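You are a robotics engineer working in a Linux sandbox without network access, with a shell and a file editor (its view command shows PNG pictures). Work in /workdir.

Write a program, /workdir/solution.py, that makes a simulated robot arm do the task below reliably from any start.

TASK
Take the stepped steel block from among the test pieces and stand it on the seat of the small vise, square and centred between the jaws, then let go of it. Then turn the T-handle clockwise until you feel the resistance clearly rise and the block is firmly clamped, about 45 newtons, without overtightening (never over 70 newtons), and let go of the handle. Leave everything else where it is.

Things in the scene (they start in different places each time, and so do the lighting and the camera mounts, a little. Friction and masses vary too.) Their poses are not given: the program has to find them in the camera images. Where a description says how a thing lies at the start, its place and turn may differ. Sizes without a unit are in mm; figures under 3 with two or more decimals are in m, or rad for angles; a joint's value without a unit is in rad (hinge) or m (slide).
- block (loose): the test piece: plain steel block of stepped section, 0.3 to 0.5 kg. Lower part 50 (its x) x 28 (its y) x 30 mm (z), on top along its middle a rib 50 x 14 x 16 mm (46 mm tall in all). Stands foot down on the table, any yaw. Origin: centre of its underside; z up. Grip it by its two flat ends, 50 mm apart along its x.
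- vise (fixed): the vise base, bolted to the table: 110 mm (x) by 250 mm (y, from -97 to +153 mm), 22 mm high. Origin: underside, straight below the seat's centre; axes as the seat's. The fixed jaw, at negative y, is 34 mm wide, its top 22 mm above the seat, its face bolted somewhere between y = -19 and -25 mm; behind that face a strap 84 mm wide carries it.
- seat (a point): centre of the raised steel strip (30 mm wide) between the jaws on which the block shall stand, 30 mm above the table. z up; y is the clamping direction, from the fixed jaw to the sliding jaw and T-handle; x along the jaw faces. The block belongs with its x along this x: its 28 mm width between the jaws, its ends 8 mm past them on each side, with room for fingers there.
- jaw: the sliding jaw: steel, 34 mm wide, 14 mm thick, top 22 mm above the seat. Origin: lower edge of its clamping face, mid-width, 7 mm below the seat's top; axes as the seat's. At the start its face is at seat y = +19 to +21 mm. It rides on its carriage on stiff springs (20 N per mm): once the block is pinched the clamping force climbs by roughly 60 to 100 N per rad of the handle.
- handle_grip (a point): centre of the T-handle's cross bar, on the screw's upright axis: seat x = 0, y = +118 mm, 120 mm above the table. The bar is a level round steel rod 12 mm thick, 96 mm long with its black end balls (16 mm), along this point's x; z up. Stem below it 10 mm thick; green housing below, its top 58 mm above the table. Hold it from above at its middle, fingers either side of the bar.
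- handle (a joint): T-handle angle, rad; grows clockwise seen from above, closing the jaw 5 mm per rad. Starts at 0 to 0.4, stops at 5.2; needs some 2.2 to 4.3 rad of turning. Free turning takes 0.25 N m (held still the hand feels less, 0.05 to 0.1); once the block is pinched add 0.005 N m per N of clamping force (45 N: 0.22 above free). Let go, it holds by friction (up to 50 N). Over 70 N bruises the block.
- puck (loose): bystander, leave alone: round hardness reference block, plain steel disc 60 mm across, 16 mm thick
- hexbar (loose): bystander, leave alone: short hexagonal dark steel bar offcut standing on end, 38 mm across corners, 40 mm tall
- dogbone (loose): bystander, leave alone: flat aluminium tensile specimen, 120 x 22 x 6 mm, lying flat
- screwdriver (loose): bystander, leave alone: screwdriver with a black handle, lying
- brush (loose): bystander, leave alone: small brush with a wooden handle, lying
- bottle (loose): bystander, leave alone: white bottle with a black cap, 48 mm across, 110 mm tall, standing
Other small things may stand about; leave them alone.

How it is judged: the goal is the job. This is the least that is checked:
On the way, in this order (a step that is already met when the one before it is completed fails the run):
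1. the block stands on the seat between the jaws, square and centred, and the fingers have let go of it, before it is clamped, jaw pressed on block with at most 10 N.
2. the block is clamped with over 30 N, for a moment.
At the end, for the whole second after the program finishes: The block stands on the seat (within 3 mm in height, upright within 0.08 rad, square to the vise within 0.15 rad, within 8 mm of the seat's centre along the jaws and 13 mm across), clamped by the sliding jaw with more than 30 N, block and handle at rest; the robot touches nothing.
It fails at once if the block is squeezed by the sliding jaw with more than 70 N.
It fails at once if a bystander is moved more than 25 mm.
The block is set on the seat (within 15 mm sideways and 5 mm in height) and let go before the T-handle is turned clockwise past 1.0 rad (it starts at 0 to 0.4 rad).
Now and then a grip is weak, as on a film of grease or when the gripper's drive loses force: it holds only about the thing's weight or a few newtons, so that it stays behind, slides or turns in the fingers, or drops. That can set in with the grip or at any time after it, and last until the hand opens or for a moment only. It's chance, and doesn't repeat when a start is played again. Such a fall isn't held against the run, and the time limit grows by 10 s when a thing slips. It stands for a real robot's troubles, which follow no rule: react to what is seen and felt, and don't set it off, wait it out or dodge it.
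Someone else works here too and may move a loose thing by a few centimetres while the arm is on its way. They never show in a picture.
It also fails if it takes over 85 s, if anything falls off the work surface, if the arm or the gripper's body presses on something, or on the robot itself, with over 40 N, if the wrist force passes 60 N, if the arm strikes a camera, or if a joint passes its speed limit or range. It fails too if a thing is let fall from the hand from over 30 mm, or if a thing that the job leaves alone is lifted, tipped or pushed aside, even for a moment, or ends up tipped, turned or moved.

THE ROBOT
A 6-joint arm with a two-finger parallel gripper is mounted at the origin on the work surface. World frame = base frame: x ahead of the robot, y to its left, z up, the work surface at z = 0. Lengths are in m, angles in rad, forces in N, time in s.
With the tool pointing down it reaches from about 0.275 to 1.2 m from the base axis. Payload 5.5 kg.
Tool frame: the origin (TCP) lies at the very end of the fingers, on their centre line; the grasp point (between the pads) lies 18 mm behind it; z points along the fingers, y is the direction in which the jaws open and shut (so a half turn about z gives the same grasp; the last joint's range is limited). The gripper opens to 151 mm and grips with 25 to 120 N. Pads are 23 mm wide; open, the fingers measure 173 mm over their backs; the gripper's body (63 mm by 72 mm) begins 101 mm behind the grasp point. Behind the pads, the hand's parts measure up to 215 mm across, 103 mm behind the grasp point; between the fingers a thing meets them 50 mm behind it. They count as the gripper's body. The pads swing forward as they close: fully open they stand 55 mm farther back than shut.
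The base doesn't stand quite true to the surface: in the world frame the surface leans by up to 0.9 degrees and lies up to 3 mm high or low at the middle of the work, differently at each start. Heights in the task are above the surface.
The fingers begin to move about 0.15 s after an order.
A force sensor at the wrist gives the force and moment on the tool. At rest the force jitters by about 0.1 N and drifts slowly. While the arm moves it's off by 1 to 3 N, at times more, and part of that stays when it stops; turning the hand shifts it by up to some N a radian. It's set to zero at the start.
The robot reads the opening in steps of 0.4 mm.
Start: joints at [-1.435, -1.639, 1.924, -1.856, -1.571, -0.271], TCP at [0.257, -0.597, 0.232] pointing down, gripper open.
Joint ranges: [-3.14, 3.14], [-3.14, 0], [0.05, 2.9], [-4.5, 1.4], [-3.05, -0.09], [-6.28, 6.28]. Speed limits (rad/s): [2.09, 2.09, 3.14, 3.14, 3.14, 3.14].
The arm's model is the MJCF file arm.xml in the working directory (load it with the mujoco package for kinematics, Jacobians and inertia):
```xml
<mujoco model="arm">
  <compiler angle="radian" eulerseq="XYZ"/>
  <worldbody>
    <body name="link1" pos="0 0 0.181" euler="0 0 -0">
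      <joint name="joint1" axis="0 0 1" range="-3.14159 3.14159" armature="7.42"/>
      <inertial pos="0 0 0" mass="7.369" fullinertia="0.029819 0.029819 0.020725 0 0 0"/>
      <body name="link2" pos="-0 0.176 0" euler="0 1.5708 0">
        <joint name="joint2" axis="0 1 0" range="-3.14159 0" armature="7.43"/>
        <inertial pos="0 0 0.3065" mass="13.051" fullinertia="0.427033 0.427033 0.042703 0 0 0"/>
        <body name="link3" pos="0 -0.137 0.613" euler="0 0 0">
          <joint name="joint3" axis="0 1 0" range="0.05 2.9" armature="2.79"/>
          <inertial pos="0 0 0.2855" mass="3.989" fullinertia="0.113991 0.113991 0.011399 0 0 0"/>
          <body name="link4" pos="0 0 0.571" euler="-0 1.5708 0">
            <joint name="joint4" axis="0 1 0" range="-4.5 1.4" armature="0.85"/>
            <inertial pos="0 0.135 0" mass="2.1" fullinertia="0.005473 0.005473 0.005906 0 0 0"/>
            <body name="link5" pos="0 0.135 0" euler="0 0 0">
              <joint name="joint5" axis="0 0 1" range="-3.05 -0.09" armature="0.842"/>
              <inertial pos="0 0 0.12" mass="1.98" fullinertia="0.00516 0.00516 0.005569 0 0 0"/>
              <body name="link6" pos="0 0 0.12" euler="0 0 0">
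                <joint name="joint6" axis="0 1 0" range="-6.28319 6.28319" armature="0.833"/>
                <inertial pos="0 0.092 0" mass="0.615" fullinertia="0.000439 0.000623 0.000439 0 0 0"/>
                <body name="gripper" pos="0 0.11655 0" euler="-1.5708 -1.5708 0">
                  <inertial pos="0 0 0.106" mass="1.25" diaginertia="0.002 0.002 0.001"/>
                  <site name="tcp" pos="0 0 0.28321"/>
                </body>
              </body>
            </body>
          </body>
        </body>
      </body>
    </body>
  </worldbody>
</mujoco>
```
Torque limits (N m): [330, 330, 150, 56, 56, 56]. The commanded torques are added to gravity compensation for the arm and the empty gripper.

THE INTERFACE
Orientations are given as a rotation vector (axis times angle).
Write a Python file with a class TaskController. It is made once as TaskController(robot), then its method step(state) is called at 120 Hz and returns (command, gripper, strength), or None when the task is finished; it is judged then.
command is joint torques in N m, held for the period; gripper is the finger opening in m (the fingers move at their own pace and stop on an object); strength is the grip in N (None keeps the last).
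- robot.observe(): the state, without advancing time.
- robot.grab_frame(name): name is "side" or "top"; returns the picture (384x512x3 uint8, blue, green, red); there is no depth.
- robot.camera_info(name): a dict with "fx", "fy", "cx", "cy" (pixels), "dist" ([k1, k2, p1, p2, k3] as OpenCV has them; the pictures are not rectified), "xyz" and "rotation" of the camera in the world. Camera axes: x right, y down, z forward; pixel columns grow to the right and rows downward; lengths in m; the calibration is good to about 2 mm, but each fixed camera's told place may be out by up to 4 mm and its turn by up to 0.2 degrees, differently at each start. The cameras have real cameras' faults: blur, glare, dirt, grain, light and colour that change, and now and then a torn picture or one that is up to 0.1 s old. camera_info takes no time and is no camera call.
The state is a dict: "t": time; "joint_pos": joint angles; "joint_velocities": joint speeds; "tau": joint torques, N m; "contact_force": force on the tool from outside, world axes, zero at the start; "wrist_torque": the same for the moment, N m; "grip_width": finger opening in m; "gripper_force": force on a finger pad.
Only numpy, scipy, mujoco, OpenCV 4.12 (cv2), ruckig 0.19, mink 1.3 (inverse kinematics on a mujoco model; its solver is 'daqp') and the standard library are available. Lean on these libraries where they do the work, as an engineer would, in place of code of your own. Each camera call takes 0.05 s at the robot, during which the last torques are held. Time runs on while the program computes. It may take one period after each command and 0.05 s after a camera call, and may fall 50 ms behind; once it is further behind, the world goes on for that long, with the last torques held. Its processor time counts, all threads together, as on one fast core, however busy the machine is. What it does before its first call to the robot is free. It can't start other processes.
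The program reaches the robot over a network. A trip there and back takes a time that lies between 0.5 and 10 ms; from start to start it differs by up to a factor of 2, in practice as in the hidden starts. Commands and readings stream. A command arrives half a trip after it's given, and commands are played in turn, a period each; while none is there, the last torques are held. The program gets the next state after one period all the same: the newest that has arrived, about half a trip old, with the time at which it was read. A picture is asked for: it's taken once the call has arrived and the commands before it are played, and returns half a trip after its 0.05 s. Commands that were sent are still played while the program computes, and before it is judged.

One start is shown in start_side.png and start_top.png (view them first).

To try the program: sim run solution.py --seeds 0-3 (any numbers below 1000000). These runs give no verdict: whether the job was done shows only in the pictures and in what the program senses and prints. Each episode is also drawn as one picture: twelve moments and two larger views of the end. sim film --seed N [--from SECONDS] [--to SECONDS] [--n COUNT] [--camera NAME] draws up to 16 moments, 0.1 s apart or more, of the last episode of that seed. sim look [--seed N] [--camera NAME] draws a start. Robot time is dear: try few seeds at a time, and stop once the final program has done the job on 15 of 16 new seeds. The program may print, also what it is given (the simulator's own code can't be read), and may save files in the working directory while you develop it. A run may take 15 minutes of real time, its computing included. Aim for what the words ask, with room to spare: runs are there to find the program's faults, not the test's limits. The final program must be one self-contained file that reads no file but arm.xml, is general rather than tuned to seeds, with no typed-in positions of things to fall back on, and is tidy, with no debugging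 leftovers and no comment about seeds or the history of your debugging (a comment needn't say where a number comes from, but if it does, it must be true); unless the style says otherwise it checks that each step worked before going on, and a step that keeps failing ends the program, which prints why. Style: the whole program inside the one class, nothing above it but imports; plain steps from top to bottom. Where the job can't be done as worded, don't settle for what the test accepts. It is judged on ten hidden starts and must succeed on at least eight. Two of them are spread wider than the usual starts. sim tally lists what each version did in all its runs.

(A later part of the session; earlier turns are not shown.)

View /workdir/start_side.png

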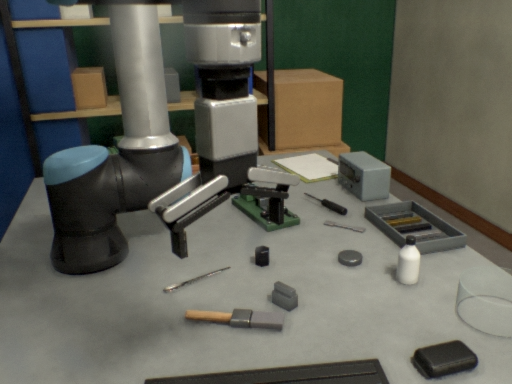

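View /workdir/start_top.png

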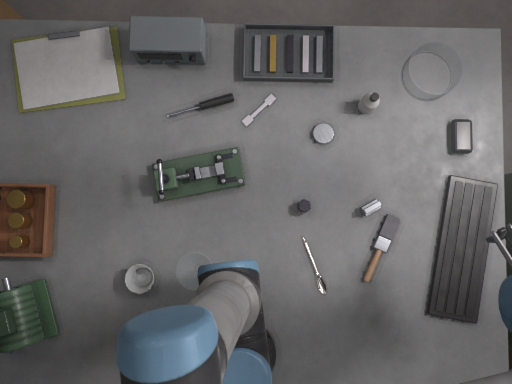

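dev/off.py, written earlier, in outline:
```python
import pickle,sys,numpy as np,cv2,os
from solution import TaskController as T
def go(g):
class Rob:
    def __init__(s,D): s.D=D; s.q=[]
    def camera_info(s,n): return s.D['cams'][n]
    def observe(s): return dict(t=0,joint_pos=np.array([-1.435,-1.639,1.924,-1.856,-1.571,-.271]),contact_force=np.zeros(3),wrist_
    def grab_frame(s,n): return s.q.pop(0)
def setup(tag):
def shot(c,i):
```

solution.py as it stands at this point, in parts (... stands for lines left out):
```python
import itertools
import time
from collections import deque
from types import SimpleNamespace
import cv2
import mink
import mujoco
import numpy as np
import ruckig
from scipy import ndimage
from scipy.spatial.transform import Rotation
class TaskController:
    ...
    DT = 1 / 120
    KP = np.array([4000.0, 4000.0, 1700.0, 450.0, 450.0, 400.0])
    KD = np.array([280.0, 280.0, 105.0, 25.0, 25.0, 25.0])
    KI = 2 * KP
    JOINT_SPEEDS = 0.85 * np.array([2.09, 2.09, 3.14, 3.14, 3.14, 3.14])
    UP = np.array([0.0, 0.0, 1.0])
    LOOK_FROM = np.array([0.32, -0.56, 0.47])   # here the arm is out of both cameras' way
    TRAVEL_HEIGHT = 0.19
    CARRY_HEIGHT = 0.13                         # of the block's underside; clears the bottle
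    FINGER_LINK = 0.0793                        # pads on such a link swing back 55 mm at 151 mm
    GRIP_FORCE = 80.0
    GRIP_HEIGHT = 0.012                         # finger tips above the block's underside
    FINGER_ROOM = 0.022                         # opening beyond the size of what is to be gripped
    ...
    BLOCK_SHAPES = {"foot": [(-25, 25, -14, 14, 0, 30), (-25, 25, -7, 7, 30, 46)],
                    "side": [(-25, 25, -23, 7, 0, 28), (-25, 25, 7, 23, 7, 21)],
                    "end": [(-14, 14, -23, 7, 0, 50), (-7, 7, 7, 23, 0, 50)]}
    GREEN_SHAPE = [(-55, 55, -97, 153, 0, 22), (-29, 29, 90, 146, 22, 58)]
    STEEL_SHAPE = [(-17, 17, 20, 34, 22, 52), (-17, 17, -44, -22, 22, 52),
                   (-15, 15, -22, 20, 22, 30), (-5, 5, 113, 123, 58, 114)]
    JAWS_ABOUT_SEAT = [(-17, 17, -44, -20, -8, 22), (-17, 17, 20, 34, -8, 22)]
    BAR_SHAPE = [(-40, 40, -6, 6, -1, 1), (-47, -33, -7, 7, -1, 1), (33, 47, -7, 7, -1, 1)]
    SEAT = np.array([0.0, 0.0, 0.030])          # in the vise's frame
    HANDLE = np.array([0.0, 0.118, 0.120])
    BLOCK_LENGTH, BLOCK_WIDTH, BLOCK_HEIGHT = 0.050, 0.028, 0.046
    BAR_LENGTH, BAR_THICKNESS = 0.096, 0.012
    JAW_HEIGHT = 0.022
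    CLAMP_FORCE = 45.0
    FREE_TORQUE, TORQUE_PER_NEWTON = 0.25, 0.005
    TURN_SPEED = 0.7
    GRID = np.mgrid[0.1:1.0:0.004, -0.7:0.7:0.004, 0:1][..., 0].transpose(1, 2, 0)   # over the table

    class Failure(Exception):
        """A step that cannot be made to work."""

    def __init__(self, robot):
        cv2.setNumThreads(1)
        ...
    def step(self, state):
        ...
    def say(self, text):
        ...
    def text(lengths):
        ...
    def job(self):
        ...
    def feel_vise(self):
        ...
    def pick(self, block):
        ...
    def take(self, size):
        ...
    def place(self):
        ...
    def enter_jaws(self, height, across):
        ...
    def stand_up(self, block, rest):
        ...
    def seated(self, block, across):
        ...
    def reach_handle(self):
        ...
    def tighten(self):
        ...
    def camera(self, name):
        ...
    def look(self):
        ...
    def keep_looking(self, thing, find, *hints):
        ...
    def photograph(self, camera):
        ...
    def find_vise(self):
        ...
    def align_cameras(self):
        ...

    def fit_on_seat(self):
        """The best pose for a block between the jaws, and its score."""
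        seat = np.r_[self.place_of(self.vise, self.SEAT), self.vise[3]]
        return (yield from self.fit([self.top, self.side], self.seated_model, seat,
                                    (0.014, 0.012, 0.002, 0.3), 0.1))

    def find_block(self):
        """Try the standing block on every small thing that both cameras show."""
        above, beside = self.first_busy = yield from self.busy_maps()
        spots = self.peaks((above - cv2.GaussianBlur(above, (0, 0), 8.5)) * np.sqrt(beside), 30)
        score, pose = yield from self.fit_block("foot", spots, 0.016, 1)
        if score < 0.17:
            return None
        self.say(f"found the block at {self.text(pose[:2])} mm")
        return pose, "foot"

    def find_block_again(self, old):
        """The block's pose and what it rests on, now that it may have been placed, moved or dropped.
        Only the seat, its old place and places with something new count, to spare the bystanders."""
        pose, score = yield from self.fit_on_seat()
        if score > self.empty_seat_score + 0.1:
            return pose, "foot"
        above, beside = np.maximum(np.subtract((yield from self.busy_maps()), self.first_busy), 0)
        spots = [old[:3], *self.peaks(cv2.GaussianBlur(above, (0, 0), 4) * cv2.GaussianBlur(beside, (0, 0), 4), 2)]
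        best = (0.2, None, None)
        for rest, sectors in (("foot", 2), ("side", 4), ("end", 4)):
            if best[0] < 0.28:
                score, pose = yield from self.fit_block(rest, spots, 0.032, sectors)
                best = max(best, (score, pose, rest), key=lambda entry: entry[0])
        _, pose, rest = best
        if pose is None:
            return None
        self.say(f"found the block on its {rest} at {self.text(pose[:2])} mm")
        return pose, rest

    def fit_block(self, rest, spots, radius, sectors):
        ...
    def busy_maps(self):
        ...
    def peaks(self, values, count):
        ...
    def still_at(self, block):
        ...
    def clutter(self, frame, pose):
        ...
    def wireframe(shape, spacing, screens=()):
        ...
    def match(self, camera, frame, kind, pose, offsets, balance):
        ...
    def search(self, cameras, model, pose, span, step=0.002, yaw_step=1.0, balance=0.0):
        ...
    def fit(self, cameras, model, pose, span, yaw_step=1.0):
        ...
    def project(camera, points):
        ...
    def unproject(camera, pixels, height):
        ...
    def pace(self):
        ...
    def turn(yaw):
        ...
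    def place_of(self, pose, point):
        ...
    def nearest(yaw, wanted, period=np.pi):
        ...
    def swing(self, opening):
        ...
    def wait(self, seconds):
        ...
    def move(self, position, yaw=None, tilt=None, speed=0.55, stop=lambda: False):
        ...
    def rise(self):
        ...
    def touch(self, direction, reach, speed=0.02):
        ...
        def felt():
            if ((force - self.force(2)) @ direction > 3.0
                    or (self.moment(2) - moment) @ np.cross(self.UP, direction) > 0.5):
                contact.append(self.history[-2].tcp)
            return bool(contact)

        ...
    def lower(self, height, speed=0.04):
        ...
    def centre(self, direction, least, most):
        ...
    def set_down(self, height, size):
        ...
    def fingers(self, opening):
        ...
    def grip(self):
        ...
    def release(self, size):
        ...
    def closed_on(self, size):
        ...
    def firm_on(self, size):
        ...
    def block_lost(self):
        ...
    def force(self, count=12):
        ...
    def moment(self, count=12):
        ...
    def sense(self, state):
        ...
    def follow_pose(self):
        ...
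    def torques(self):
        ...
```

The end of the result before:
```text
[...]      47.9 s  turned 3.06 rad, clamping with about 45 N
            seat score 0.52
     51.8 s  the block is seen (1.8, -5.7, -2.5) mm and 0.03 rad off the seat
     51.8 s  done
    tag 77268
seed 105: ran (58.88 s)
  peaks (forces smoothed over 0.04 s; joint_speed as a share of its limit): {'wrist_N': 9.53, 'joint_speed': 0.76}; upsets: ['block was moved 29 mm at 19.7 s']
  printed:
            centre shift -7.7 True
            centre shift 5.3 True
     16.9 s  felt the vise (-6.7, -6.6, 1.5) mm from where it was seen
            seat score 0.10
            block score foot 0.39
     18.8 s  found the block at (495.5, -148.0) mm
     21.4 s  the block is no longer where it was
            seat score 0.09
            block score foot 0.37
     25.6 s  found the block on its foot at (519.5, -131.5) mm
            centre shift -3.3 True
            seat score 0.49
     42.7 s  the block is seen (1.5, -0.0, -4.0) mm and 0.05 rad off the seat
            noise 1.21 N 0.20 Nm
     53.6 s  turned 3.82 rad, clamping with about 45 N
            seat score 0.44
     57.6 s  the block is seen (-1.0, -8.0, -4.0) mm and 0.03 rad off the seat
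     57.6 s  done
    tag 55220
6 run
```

```bash
cd /workdir; cat > dev/o3.py <<'E'
from off import *
c=setup('40615'); rows=[]
for i in (0,1):
    shot(c,i); a,b=go(c.busy_maps()); sp=c.peaks((a - cv2.GaussianBlur(a, (0, 0), 8.5)) * np.sqrt(b), 200); d=np.linalg.norm(sp[:,:2]-(.42,-.275),axis=1); print([(k,sp[k,:2].round(3)) for k in np.where(d<.05)[0]])
    s,p=go(c.fit_block('foot',[np.array([.42,-.275,0])],.016,1)); print(s,p,c.clutter(c.block_frames['foot'],p))
    rows.append(np.hstack([crop(c,c.block_frames['foot'],p,48,4)]))
    k=c.looks[i]; 
    if i==0: full=np.hstack([c.F[k][2],c.F[k+3][2]])
cv2.imwrite('data/z.png',np.vstack([np.hstack(rows),cv2.resize(full,None,fx=1.5,fy=1.5)]))
E
python dev/o3.py
```

View /workdir/data/z.png

```text
[(np.int64(34), array([ 0.424, -0.264]))]
0.237486332654953 [ 0.42       -0.276       0.00065508  1.50329633] 0.42598042
[(np.int64(25), array([ 0.424, -0.264]))]
0.20199474692344666 [ 0.4205     -0.2795      0.00265508  1.48079633] 0.42408276
```

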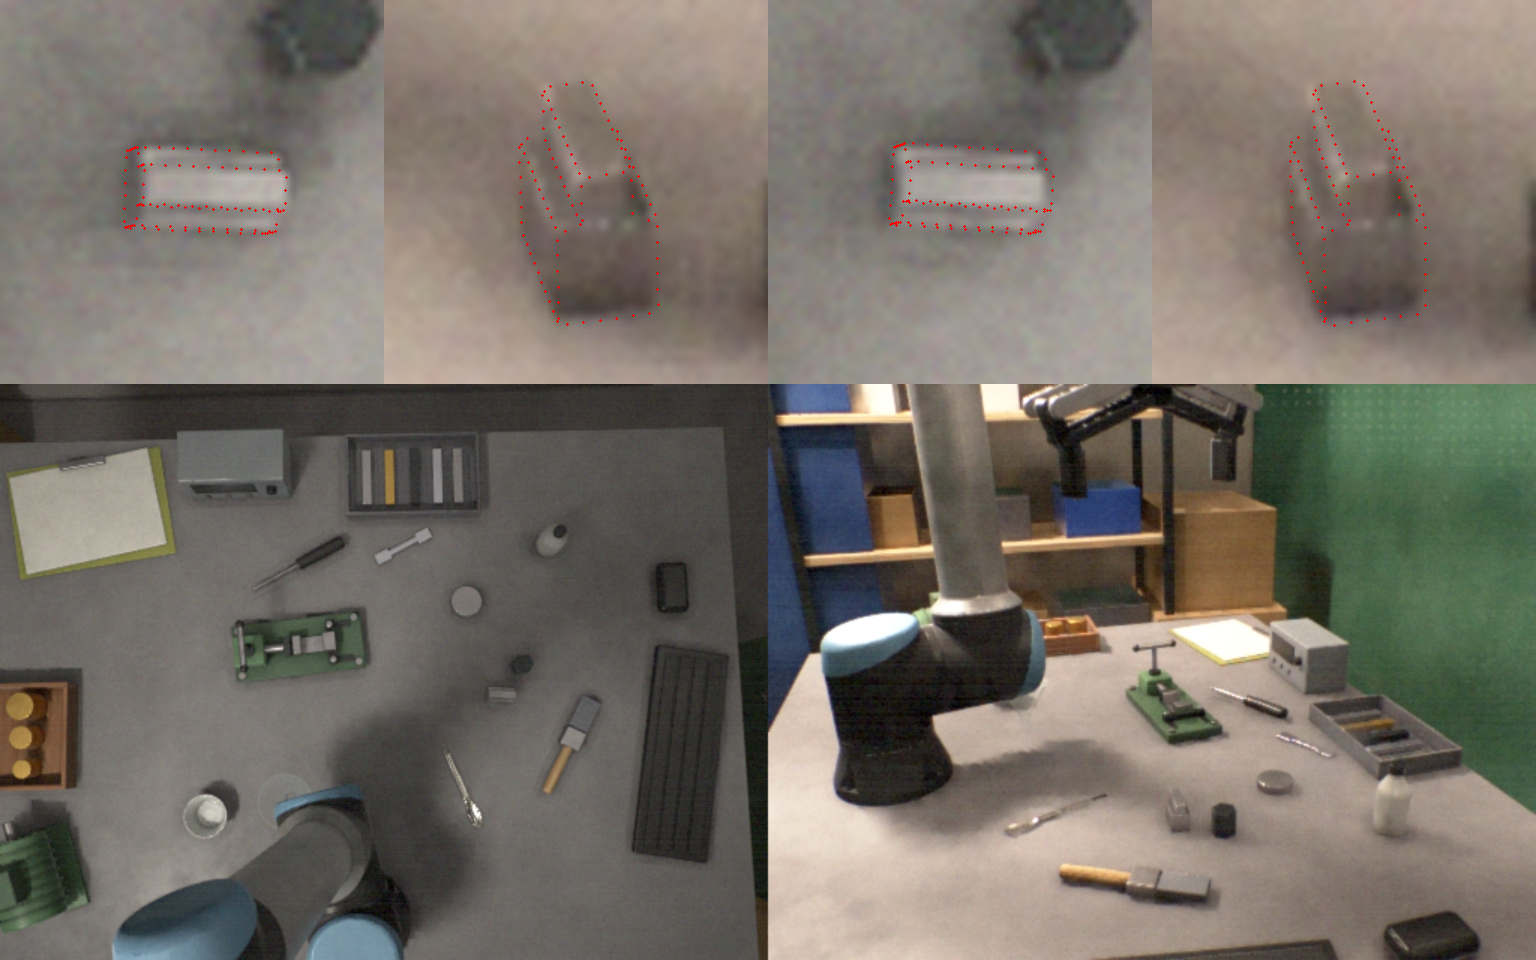

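```bash
cd /workdir; cat > dev/o4.py <<'E'
from off import *
import glob,re
from multiprocessing import Pool
def one(f):
    tag=f[-9:-4]; c=setup(tag); shot(c,0); out=''
    a,b=go(c.busy_maps()); G=cv2.GaussianBlur
    sp=c.peaks((a-G(a,(0,0),8.5))*np.sqrt(b),200)
    fr=c.block_frames['foot']; cams=[c.top,c.side]; rough=[]
    for k,s in enumerate(sp):
        p,sc=go(c.search(cams,[(fr,'coarse')],np.r_[s[:2],c.vise[2],0],(.02,.02,.004,np.pi/2),.004,np.pi/12,balance=.7)); rough.append((sc-.4*c.clutter(fr,p),p,k))
    rough.sort(key=lambda e:-e[0]); res=[]
    for r,(s0,p,k) in enumerate(rough[:10]):
        p[2]=c.vise[2]; p,s1=go(c.fit(cams,[(fr,'grey')],p,(.014,.014,.01,.36),.09)); s=go(c.search(cams,[(fr,'grey')],p,(.004,0,0,0),balance=.7))[1]
        res.append((s-.4*c.clutter(fr,p),s,s0,r,k,p))
    res.sort(key=lambda e:-e[0]); t=res[0]; fs=[e for e in res if np.linalg.norm(e[5][:2]-t[5][:2])>.03]; f=fs[0]
    rk=[]
    for v in ((a-G(a,(0,0),8.5))*np.sqrt(b), (G(a,(0,0),2)/G(a,(0,0),10)-1).clip(0)*(G(b,(0,0),2)/G(b,(0,0),12)), (a-G(a,(0,0),8.5)).clip(0)*(b-G(b,(0,0),12)).clip(0)):
        q=c.peaks(np.nan_to_num(v),200); d=np.abs(q[:,:2]-t[5][:2]).max(1); j=np.where(d<.02)[0]; rk.append((int(j[0]),int(d[j[0]]*1000)) if len(j) else None)
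    return f"{tag} n={len(sp)} true {t[0]:.2f} ({t[1]:.2f}) rough {t[2]:.2f} r{t[3]} | false {f[0]:.2f} ({f[1]:.2f}) rough {max(e[2] for e in fs):.2f} {f[5][:2].round(2)} {rk}"
with Pool(4) as P:
    for l in P.map(one,sorted(glob.glob('data/run_*'))): print(l)
E
OMP_NUM_THREADS=1 OPENBLAS_NUM_THREADS=1 python dev/o4.py 2>/dev/null
```

```text
06367 n=129 true 0.29 (0.45) rough 0.13 r0 | false 0.17 (0.30) rough 0.11 [1.   0.67] [(5, 5), (0, 1), (6, 5)]
08084 n=124 true 0.27 (0.41) rough 0.21 r0 | false 0.14 (0.31) rough 0.11 [0.7  0.03] [(0, 12), (1, 12), (0, 12)]
22250 n=128 true 0.33 (0.45) rough 0.21 r0 | false 0.14 (0.38) rough 0.11 [ 0.8  -0.24] [(1, 8), (0, 8), (0, 8)]
22567 n=126 true 0.33 (0.48) rough 0.19 r0 | false 0.18 (0.28) rough 0.16 [ 0.48 -0.29] [(3, 15), (2, 15), (1, 15)]
27495 n=144 true 0.30 (0.48) rough 0.17 r0 | false 0.12 (0.28) rough 0.08 [0.68 0.03] [(5, 5), (4, 3), (7, 9)]
27652 n=114 true 0.30 (0.44) rough 0.23 r0 | false 0.16 (0.28) rough 0.15 [ 0.43 -0.34] [(0, 16), (0, 12), (0, 8)]
31138 n=138 true 0.40 (0.54) rough 0.32 r0 | false 0.10 (0.27) rough 0.08 [ 0.48 -0.15] [(2, 13), (0, 9), (0, 9)]
40014 n=136 true 0.32 (0.45) rough 0.20 r0 | false 0.15 (0.35) rough 0.09 [0.44 0.56] [(2, 11), (0, 11), (0, 11)]
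40615 n=133 true 0.24 (0.41) rough 0.12 r0 | false 0.13 (0.33) rough 0.08 [0.47 0.57] [(34, 12), (18, 8), (25, 12)]
49080 n=124 true 0.28 (0.45) rough 0.17 r0 | false 0.12 (0.25) rough 0.10 [ 0.49 -0.29] [(4, 9), (3, 5), (8, 9)]
49692 n=123 true 0.35 (0.50) rough 0.21 r0 | false 0.16 (0.32) rough 0.14 [ 0.44 -0.2 ] [(0, 6), (0, 6), (0, 6)]
55220 n=118 true 0.39 (0.52) rough 0.29 r0 | false 0.15 (0.31) rough 0.12 [0.43 0.54] [(0, 8), (0, 8), (0, 8)]
56768 n=141 true 0.32 (0.48) rough 0.21 r0 | false 0.20 (0.40) rough 0.16 [0.44 0.53] [(3, 5), (0, 5), (1, 9)]
64689 n=123 true 0.31 (0.45) rough 0.19 r0 | false 0.09 (0.27) rough 0.07 [ 0.61 -0.63] [(2, 15), (1, 15), (0, 15)]
65864 n=110 true 0.32 (0.46) rough 0.26 r0 | false 0.14 (0.36) rough 0.08 [0.37 0.64] [(3, 15), (0, 8), (2, 8)]
77268 n=131 true 0.31 (0.46) rough 0.18 r0 | false 0.18 (0.36) rough 0.15 [ 0.72 -0.  ] [(0, 18), (1, 18), (0, 18)]
77647 n=135 true 0.33 (0.47) rough 0.24 r0 | false 0.14 (0.34) rough 0.14 [0.43 0.54] [None, None, None]
85595 n=133 true 0.35 (0.51) rough 0.18 r0 | false 0.16 (0.37) rough 0.15 [0.43 0.54] [(3, 9), (2, 7), (2, 9)]
93072 n=136 true 0.31 (0.49) rough 0.20 r0 | false 0.13 (0.29) rough 0.08 [ 0.43 -0.2 ] [(1, 10), (0, 6), (1, 10)]
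98383 n=120 true 0.30 (0.48) rough 0.19 r0 | false 0.16 (0.28) rough 0.14 [ 0.44 -0.36] [(2, 13), (4, 9), (6, 13)]
```

```bash
cd /workdir; python - <<'E'
s=open('solution.py').read()
def rep(a,b):
    global s
    assert s.count(a)==1,(s.count(a),a); s=s.replace(a,b)
rep('''        above, beside = self.first_busy = yield from self.busy_maps()
        spots = self.peaks((above - cv2.GaussianBlur(above, (0, 0), 8.5)) * np.sqrt(beside), 30)
        score, pose = yield from self.fit_block("foot", spots, 0.016, 1)
        if score < 0.17:''','''        self.first_busy = yield from self.busy_maps()
        above, beside = (cv2.GaussianBlur(busy, (0, 0), 2) / (cv2.GaussianBlur(busy, (0, 0), 11) + 0.001)
                         for busy in self.first_busy)
        score, pose = yield from self.fit_block("foot", self.peaks((above - 1) * beside, 45), 0.024, 1)
        if score < 0.19:''')
rep("@ direction > 3.0","@ direction > 4.0")
open('solution.py','w').write(s)
E
cat > dev/o5.py <<'E'
from off import *
import glob,time,io,contextlib
from multiprocessing import Pool
def one(f):
    c=setup(f[-9:-4]); shot(c,0); fb=c.fit_block; r=[]
    def g(*a):
        x=yield from fb(*a); d=np.abs(a[1][:,:2]-x[1][:2]).max(1); r.append((round(float(x[0]),2),int(d.argmin()),int(d.min()*1000))); return x
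    c.fit_block=g; t=time.process_time()
    with contextlib.redirect_stdout(io.StringIO()): o=go(c.find_block())
    return f[-9:-4],r,o and o[0].round(3),round(time.process_time()-t,1)
with Pool(4) as P:
    for l in P.map(one,sorted(glob.glob('data/run_*'))): print(*l)
E
OMP_NUM_THREADS=1 OPENBLAS_NUM_THREADS=1 python dev/o5.py; grep -n "def find_block(" -A14 solution.py
```

```text
06367 [(0.29, 0, 1)] [ 0.511 -0.377 -0.001  0.912] 3.0
08084 [(0.27, 1, 12)] [ 0.488 -0.364  0.    -0.524] 2.9
22250 [(0.33, 0, 8)] [ 0.392 -0.24  -0.004  0.217] 2.7
22567 [(0.33, 2, 15)] [ 0.399 -0.267  0.005  1.354] 2.7
27495 [(0.3, 2, 3)] [ 0.655 -0.249 -0.006  0.935] 2.8
27652 [(0.3, 0, 12)] [ 0.512 -0.3   -0.     1.354] 2.2
31138 [(0.4, 0, 9)] [ 0.585 -0.329 -0.    -0.307] 2.7
40014 [(0.32, 0, 11)] [ 0.398 -0.291 -0.002  0.307] 2.7
40615 [(0.24, 16, 8)] [ 0.42  -0.276  0.001 -1.638] 2.3
49080 [(0.28, 3, 5)] [ 0.481 -0.084 -0.002  0.569] 2.2
49692 [(0.35, 0, 6)] [ 0.553 -0.31  -0.002  0.374] 2.9
55220 [(0.39, 0, 8)] [ 0.496 -0.148  0.001  0.83 ] 2.8
56768 [(0.32, 0, 5)] [ 0.597 -0.233 -0.002  0.718] 2.6
64689 [(0.31, 1, 15)] [ 0.553 -0.339 -0.002 -0.808] 2.9
65864 [(0.32, 0, 8)] [ 0.5   -0.091  0.002  1.548] 3.0
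77268 [(0.33, 0, 16)] [ 0.52  -0.189  0.001 -1.174] 2.7
77647 [(0.33, 2, 20)] [ 0.386 -0.388 -0.    -1.115] 2.8
85595 [(0.35, 2, 7)] [ 0.511 -0.232  0.     0.031] 2.8
93072 [(0.31, 0, 6)] [ 0.414 -0.326  0.003  0.262] 2.9
98383 [(0.3, 3, 9)] [ 0.587 -0.241  0.001 -0.082] 3.0
447:    def find_block(self):
448-        """Try the standing block on every small thing that both cameras show."""
449-        self.first_busy = yield from self.busy_maps()
450-        above, beside = (cv2.GaussianBlur(busy, (0, 0), 2) / (cv2.GaussianBlur(busy, (0, 0), 11) + 0.001)
451-                         for busy in self.first_busy)
452-        score, pose = yield from self.fit_block("foot", self.peaks((above - 1) * beside, 45), 0.024, 1)
453-        if score < 0.19:
454-            return None
455-        self.say(f"found the block at {self.text(pose[:2])} mm")
456-        return pose, "foot"
457-
458-    def find_block_again(self, old):
459-        """The block's pose and what it rests on, now that it may have been placed, moved or dropped.
460-        Only the seat, its old place and places with something new count, to spare the bystanders."""
461-        pose, score = yield from self.fit_on_seat()
```

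```bash
cd /workdir; python - <<'E'
s=open('solution.py').read()
s=s.replace("if score < 0.19:","if score < self.LEAST_BLOCK_SCORE:").replace("best = (0.2, None, None)","best = (self.LEAST_BLOCK_SCORE, None, None)")
s=s.replace("    GRID = np.mgrid","\n    # The search for the block.\n    LEAST_BLOCK_SCORE = 0.18\n    GRID = np.mgrid")
s=s.replace("""        spots = [old[:3], *self.peaks(cv2.GaussianBlur(above, (0, 0), 4) * cv2.GaussianBlur(beside, (0, 0), 4), 2)]
""","""        new = cv2.GaussianBlur(above, (0, 0), 4) * cv2.GaussianBlur(beside, (0, 0), 4)
        spots = [old[:3], *self.peaks(new, 2)]
""")
open('solution.py','w').write(s)
E
wc -l solution.py; awk 'length>112' solution.py; sed -n 1,345p solution.py
```

```text
794 solution.py
import itertools
import time
from collections import deque
from types import SimpleNamespace

import cv2
import mink
import mujoco
import numpy as np
import ruckig
from scipy import ndimage
from scipy.spatial.transform import Rotation


class TaskController:
    """Stands the stepped block in the vise and clamps it.

    The steps are generators, run in turn by job(); every yield is one control period.
    A thing's pose is (x, y, z, yaw); the hand's pose adds a tilt about its closing axis.
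    """

    # The arm and hand.
    DT = 1 / 120
    KP = np.array([4000.0, 4000.0, 1700.0, 450.0, 450.0, 400.0])
    KD = np.array([280.0, 280.0, 105.0, 25.0, 25.0, 25.0])
    KI = 2 * KP
    JOINT_SPEEDS = 0.85 * np.array([2.09, 2.09, 3.14, 3.14, 3.14, 3.14])
    UP = np.array([0.0, 0.0, 1.0])
    LOOK_FROM = np.array([0.32, -0.56, 0.47])   # here the arm is out of both cameras' way
    TRAVEL_HEIGHT = 0.19
    CARRY_HEIGHT = 0.13                         # of the block's underside; clears the bottle
    FINGER_LINK = 0.0793                        # pads on such a link swing back 55 mm at 151 mm
    GRIP_FORCE = 80.0
    GRIP_HEIGHT = 0.012                         # finger tips above the block's underside
    FINGER_ROOM = 0.022                         # opening beyond the size of what is to be gripped

    # The things. Shapes are lists of boxes (x from, x to, y from, y to, z from, z to) in mm.
    BLOCK_SHAPES = {"foot": [(-25, 25, -14, 14, 0, 30), (-25, 25, -7, 7, 30, 46)],
                    "side": [(-25, 25, -23, 7, 0, 28), (-25, 25, 7, 23, 7, 21)],
                    "end": [(-14, 14, -23, 7, 0, 50), (-7, 7, 7, 23, 0, 50)]}
    GREEN_SHAPE = [(-55, 55, -97, 153, 0, 22), (-29, 29, 90, 146, 22, 58)]
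    STEEL_SHAPE = [(-17, 17, 20, 34, 22, 52), (-17, 17, -44, -22, 22, 52),
                   (-15, 15, -22, 20, 22, 30), (-5, 5, 113, 123, 58, 114)]
    JAWS_ABOUT_SEAT = [(-17, 17, -44, -20, -8, 22), (-17, 17, 20, 34, -8, 22)]
    BAR_SHAPE = [(-40, 40, -6, 6, -1, 1), (-47, -33, -7, 7, -1, 1), (33, 47, -7, 7, -1, 1)]
    SEAT = np.array([0.0, 0.0, 0.030])          # in the vise's frame
    HANDLE = np.array([0.0, 0.118, 0.120])
    BLOCK_LENGTH, BLOCK_WIDTH, BLOCK_HEIGHT = 0.050, 0.028, 0.046
    BAR_LENGTH, BAR_THICKNESS = 0.096, 0.012
    JAW_HEIGHT = 0.022
    CLAMP_FORCE = 45.0
    FREE_TORQUE, TORQUE_PER_NEWTON = 0.25, 0.005
    TURN_SPEED = 0.7

    # The search for the block.
    LEAST_BLOCK_SCORE = 0.18
    GRID = np.mgrid[0.1:1.0:0.004, -0.7:0.7:0.004, 0:1][..., 0].transpose(1, 2, 0)   # over the table

    class Failure(Exception):
        """A step that cannot be made to work."""

    def __init__(self, robot):
        cv2.setNumThreads(1)
        self.model = mujoco.MjModel.from_xml_path("arm.xml")
        self.data = mujoco.MjData(self.model)
        self.reference = mink.Configuration(self.model)
        self.tcp_task = mink.FrameTask("tcp", "site", position_cost=1.0, orientation_cost=0.5)
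        speeds = {self.model.joint(i).name: speed for i, speed in enumerate(self.JOINT_SPEEDS)}
        self.limits = [mink.ConfigurationLimit(self.model), mink.VelocityLimit(self.model, speeds)]

        self.block_frames = {rest: self.wireframe(shape, 5) for rest, shape in self.BLOCK_SHAPES.items()}
        self.seated_model = [(self.wireframe(self.BLOCK_SHAPES["foot"], 4, self.JAWS_ABOUT_SEAT), "grey")]
        self.bar_model = [(self.wireframe(self.BAR_SHAPE, 5), "grey")]
        self.vise_model = [(self.wireframe(self.GREEN_SHAPE, 8), "green"),
                           (self.wireframe(self.GREEN_SHAPE + self.STEEL_SHAPE, 7), "grey")]
        self.vise = self.bar_yaw = self.empty_seat_score = self.first_busy = None
        self.turned, self.torque_log = 0.0, []

        self.robot = robot
        self.top, self.side = self.camera("top"), self.camera("side")
        self.history = deque(maxlen=12)
        self.sense(robot.observe())
        axes = self.data.site("tcp").xmat.reshape(3, 3)
        self.pose = np.r_[self.tcp, np.arctan2(axes[1, 0], axes[0, 0]), 0.0]
        self.reference.update(self.state["joint_pos"])
        self.follow_pose()
        self.velocity, self.holding_torque = np.zeros(6), np.zeros(6)
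        self.opening = self.state["grip_width"]
        self.coasting = self.yielding = False
        self.clock = time.process_time()
        self.script = self.job()

    def step(self, state):
        self.clock = time.process_time()
        self.sense(state)
        try:
            next(self.script)
        except StopIteration:
            return None
        except self.Failure as failure:
            self.say(f"stopped: {failure}")
            return None
        return self.torques(), self.opening, self.GRIP_FORCE

    def say(self, text):
        print(f"{self.state['t']:5.1f} s  {text}")

    @staticmethod
    def text(lengths):
        return "(" + ", ".join(f"{1000 * length:.1f}" for length in lengths) + ")"

    # ------------------------------------------------------------------ the job

    def job(self):
        # Find the vise, by sight and then by touch.
        yield from self.look()
        yield from self.keep_looking("vise", self.find_vise)
        for _ in range(2):
            if (yield from self.feel_vise()):
                break
            self.say("the T-handle was not felt where it was seen")
            yield from self.rise()
        else:
            raise self.Failure("the vise could not be located by touch")
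        _, self.empty_seat_score = yield from self.fit_on_seat()

        # Put the block on the seat, and look whether it stands there.
        block, rest = yield from self.keep_looking("block", self.find_block)
        for _ in range(5):
            if rest != "foot":
                yield from self.stand_up(block, rest)
            elif (yield from self.pick(block)):
                yield from self.place()
            yield from self.look()
            block, rest = yield from self.keep_looking("block", self.find_block_again, block)
            if rest == "foot" and self.seated(block, 0.008):
                break
        else:
            raise self.Failure("the block could not be set on the seat")

        # Clamp it.
        yield from self.reach_handle()
        for _ in range(4):
            if (yield from self.tighten()):
                break
        else:
            raise self.Failure("the grip on the T-handle keeps giving way")
        yield from self.rise()

        # Look at the result, if there is time.
        if self.state["t"] < 77:
            yield from self.look()
            block, _ = yield from self.fit_on_seat()
            if not self.seated(block, 0.015):
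                raise self.Failure("the clamped block does not seem to stand true")
        self.say("done")

    def feel_vise(self):
        """The cameras may be out by more than the room between the jaws, so touch the T-handle's
        top, sides and ends, without turning it, and correct the vise and the cameras by that."""
        bar = self.place_of(self.vise, self.HANDLE)
        yaw = self.nearest(self.bar_yaw, -0.5)
        self.opening = 0.0
        yield from self.move(bar + 0.05 * self.UP, yaw)
        yield from self.fingers(0.0)
        yield from self.move(bar + 0.02 * self.UP)
        contact = yield from self.touch(-self.UP, 0.03)
        if contact is None:
            return False
        bar[2] = contact[2] - self.BAR_THICKNESS / 2

        for yaw, size in ((yaw, self.BAR_THICKNESS), (yaw + np.pi / 2, self.BAR_LENGTH)):
            opening = size + 0.030
            yield from self.move(bar + 0.013 * self.UP)
            self.opening = opening
            yield from self.move(bar + (0.013 - 0.8 * self.swing(opening)) * self.UP, yaw)
            yield from self.fingers(opening)
            if not ((yield from self.lower(bar[2] - 0.012 - self.swing(opening)))
                    and (yield from self.centre(self.turn(yaw)[:, 1], 0.025, 0.048))):
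                return False
            bar[:2] = self.pose[:2]
        yield from self.rise()

        correction = bar - self.place_of(self.vise, self.HANDLE)
        self.vise[:3] += correction
        for camera in (self.top, self.side):
            camera.eye = camera.eye + correction
        yield from self.align_cameras()
        self.say(f"felt the vise {self.text(correction)} mm from where it was seen")
        return True

    def pick(self, block):
        """Grip the block by its ends and lift it. False if that did not work; the hand is then empty."""
        self.opening = self.BLOCK_LENGTH + self.FINGER_ROOM
        yaw = self.nearest(block[3] + np.pi / 2, self.nearest(self.vise[3] + np.pi / 2, 1.5))
        yield from self.move(np.r_[block[:2], self.TRAVEL_HEIGHT], yaw)
        yield from self.move(block[:3] + (self.BLOCK_HEIGHT + 0.008) * self.UP)
        if not (yield from self.still_at(block)):
            self.say("the block is no longer where it was")
            return False

        height = block[2] + self.GRIP_HEIGHT - self.swing(self.BLOCK_LENGTH)
        if not (yield from self.lower(height)):
            self.say("the fingers met something on the way down")
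            return False
        for _ in range(3):
            if (yield from self.take(self.BLOCK_LENGTH)) and (yield from self.move(
                    np.r_[self.pose[:2], height + self.CARRY_HEIGHT], speed=0.25,
                    stop=lambda: not self.firm_on(self.BLOCK_LENGTH))):
                return True
            self.say("the grip on the block is not good")
            if self.block_lost():
                yield from self.release(self.BLOCK_LENGTH)
                return False
            yield from self.set_down(height, self.BLOCK_LENGTH)
            if not (yield from self.lower(height)):
                return False
        return False

    def take(self, size):
        """Grip and lift a little. True if the grip is firm and the block's weight is felt."""
        yield from self.wait(0.15)
        empty = self.force()
        yield from self.grip()
        if not self.firm_on(size):
            return False
        yield from self.move(self.pose[:3] + 0.007 * self.UP, speed=0.05)
        yield from self.wait(0.2)
        return (empty - self.force())[2] > 2.0 and self.firm_on(size)

    def place(self):
        """Carry the block over, centre it between the jaws by feel, set it down and let go."""
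        start = self.pose.copy()
        across = self.turn(self.vise[3])[:, 1]
        goal = self.place_of(self.vise, self.SEAT)
        height = goal[2] + self.GRIP_HEIGHT - self.swing(self.BLOCK_LENGTH)
        yaw = self.nearest(self.vise[3] + np.pi / 2, start[3])
        if (yield from self.move(np.r_[goal[:2], start[2]], yaw, speed=0.35, stop=self.block_lost)):
            yield from self.move(np.r_[goal[:2], height + self.JAW_HEIGHT + 0.015], speed=0.25,
                                 stop=self.block_lost)

        if (yield from self.enter_jaws(height + 0.008, across)):
            if self.firm_on(self.BLOCK_LENGTH) and not (yield from self.centre(across, 0.004, 0.02)):
                self.say("the jaws were not both felt")
        elif not self.block_lost():
            self.say("the block does not go between the jaws; taking it back")
            yield from self.move(np.r_[self.pose[:2], start[2]], speed=0.25)
            yield from self.move(start[:3], start[3], speed=0.35, stop=self.block_lost)
            height = start[2] - self.CARRY_HEIGHT

        if self.block_lost():
            self.say("the block slipped out of the fingers")
            yield from self.fingers(self.BLOCK_LENGTH + self.FINGER_ROOM)
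        else:
            yield from self.set_down(height, self.BLOCK_LENGTH)

    def enter_jaws(self, height, across):
        """Lower the block between the jaws. If it lands on one, try to either side.
        A stop felt sideways is a jaw's face: the block is in, and only hangs low in the fingers."""
        for shift in (-0.006, 0.012, -0.018, 0.024, -0.012):
            if self.block_lost():
                return False
            if (yield from self.lower(height, 0.025)):
                return True
            self.say("the block met something above the seat")
            yield from self.move(self.pose[:3] + 0.002 * self.UP)
            if (yield from self.touch(np.sign(shift) * across, abs(shift))) is not None:
                return True
        return False

    def stand_up(self, block, rest):
        """Turn a fallen block past its balance and let it settle on its foot.
        In these rests its rib points along its y, and it is gripped along its x."""
        size = self.BLOCK_LENGTH if rest == "side" else self.BLOCK_WIDTH
        yaw, tilt = self.nearest(block[3] + np.pi / 2, 0.5, 2 * np.pi), -0.35
        forward = self.turn(yaw) @ (np.sin(tilt), 0, -np.cos(tilt))
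        goal = self.place_of(block, (0, -0.007, self.GRIP_HEIGHT)) + self.swing(size) * forward
        self.opening = size + self.FINGER_ROOM
        yield from self.move(np.r_[goal[:2], self.TRAVEL_HEIGHT], yaw, tilt)
        yield from self.move(goal - 0.05 * forward)
        if (yield from self.touch(forward, 0.05, 0.03)) is not None:
            self.say("the fingers met something on the way down")
            return
        if not (yield from self.take(size)):
            self.say("the grip on the block is not good")
            yield from self.release(size)
            return

        # The hand leans over sideways to the arm, away from the vise.
        bearing = np.arctan2(block[1], block[0])
        away = 1 if bearing > np.arctan2(self.vise[1], self.vise[0]) else -1
        yaw = self.nearest(bearing - 1.3 * away, yaw, 2 * np.pi)
        if (yield from self.move(goal + 0.035 * self.UP, speed=0.15, stop=lambda: not self.firm_on(size))):
            yield from self.move(self.pose[:3], yaw, 0.9, stop=lambda: not self.firm_on(size))
        yield from self.set_down(goal[2] + 0.006, size)

    def seated(self, block, across):
        """Whether the block's pose is square on the seat, and at most so far off across the jaws."""
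        offset = self.turn(-self.vise[3]) @ (block[:3] - self.place_of(self.vise, self.SEAT))
        skew = self.nearest(block[3] - self.vise[3], 0.0)
        if np.linalg.norm(offset) < 0.025:
            self.say(f"the block is seen {self.text(offset)} mm and {skew:.2f} rad off the seat")
        return np.all(abs(offset) < (0.006, across, 0.01)) and abs(skew) < 0.13

    def reach_handle(self):
        """Bring the open fingers down either side of the bar, the wrist wound back for the whole turn."""
        bar = self.place_of(self.vise, self.HANDLE)
        self.opening = self.BAR_THICKNESS + self.FINGER_ROOM
        yield from self.move(np.r_[bar[:2], self.TRAVEL_HEIGHT], self.nearest(self.bar_yaw, 0.9))
        yield from self.move(bar + 0.012 * self.UP)
        if not (yield from self.lower(bar[2] - 0.013)):
            raise self.Failure("the fingers do not fit over the T-handle")

    def tighten(self):
        """Grip the bar, turn until the torque has risen by what the clamping force takes, let go.
        False if the grip gave way before that."""
        yield from self.wait(0.15)
        zero = self.moment()[2]
        yield from self.grip()
        self.yielding = True
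        width, speed, clamp, tight = self.state["grip_width"], 0.0, 0.0, False
        while speed >= 0:
            # The rise is over in less than 0.8 rad, so what lies further back is free turning.
            torque = self.moment()[2] - zero
            free = [past for angle, past in self.torque_log if 0.8 < self.turned - angle < 1.3]
            rise = torque - (np.median(free) if len(free) > 20 else self.FREE_TORQUE)
            clamp = max(clamp, rise / self.TORQUE_PER_NEWTON)
            tight = clamp > self.CLAMP_FORCE - 2        # braking adds the rest
            firm = (self.state["gripper_force"] > 0.85 * self.GRIP_FORCE
                    and self.state["grip_width"] < width + 0.002)
            if speed == self.TURN_SPEED:
                self.torque_log.append((self.turned, torque))
            self.turned += speed * self.DT
            self.pose[3] -= speed * self.DT
            if firm and not tight and self.turned < 4.7:
                speed = min(self.TURN_SPEED, speed + 3 * self.DT)
            else:
                speed -= 10 * self.DT
            yield
        yield from self.wait(0.1)
        yield from self.release(self.BAR_THICKNESS)

        if tight and self.turned < 1.6:
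            raise self.Failure("the T-handle went stiff before the jaw could have reached the block")
        if not tight and self.turned >= 4.7:
```

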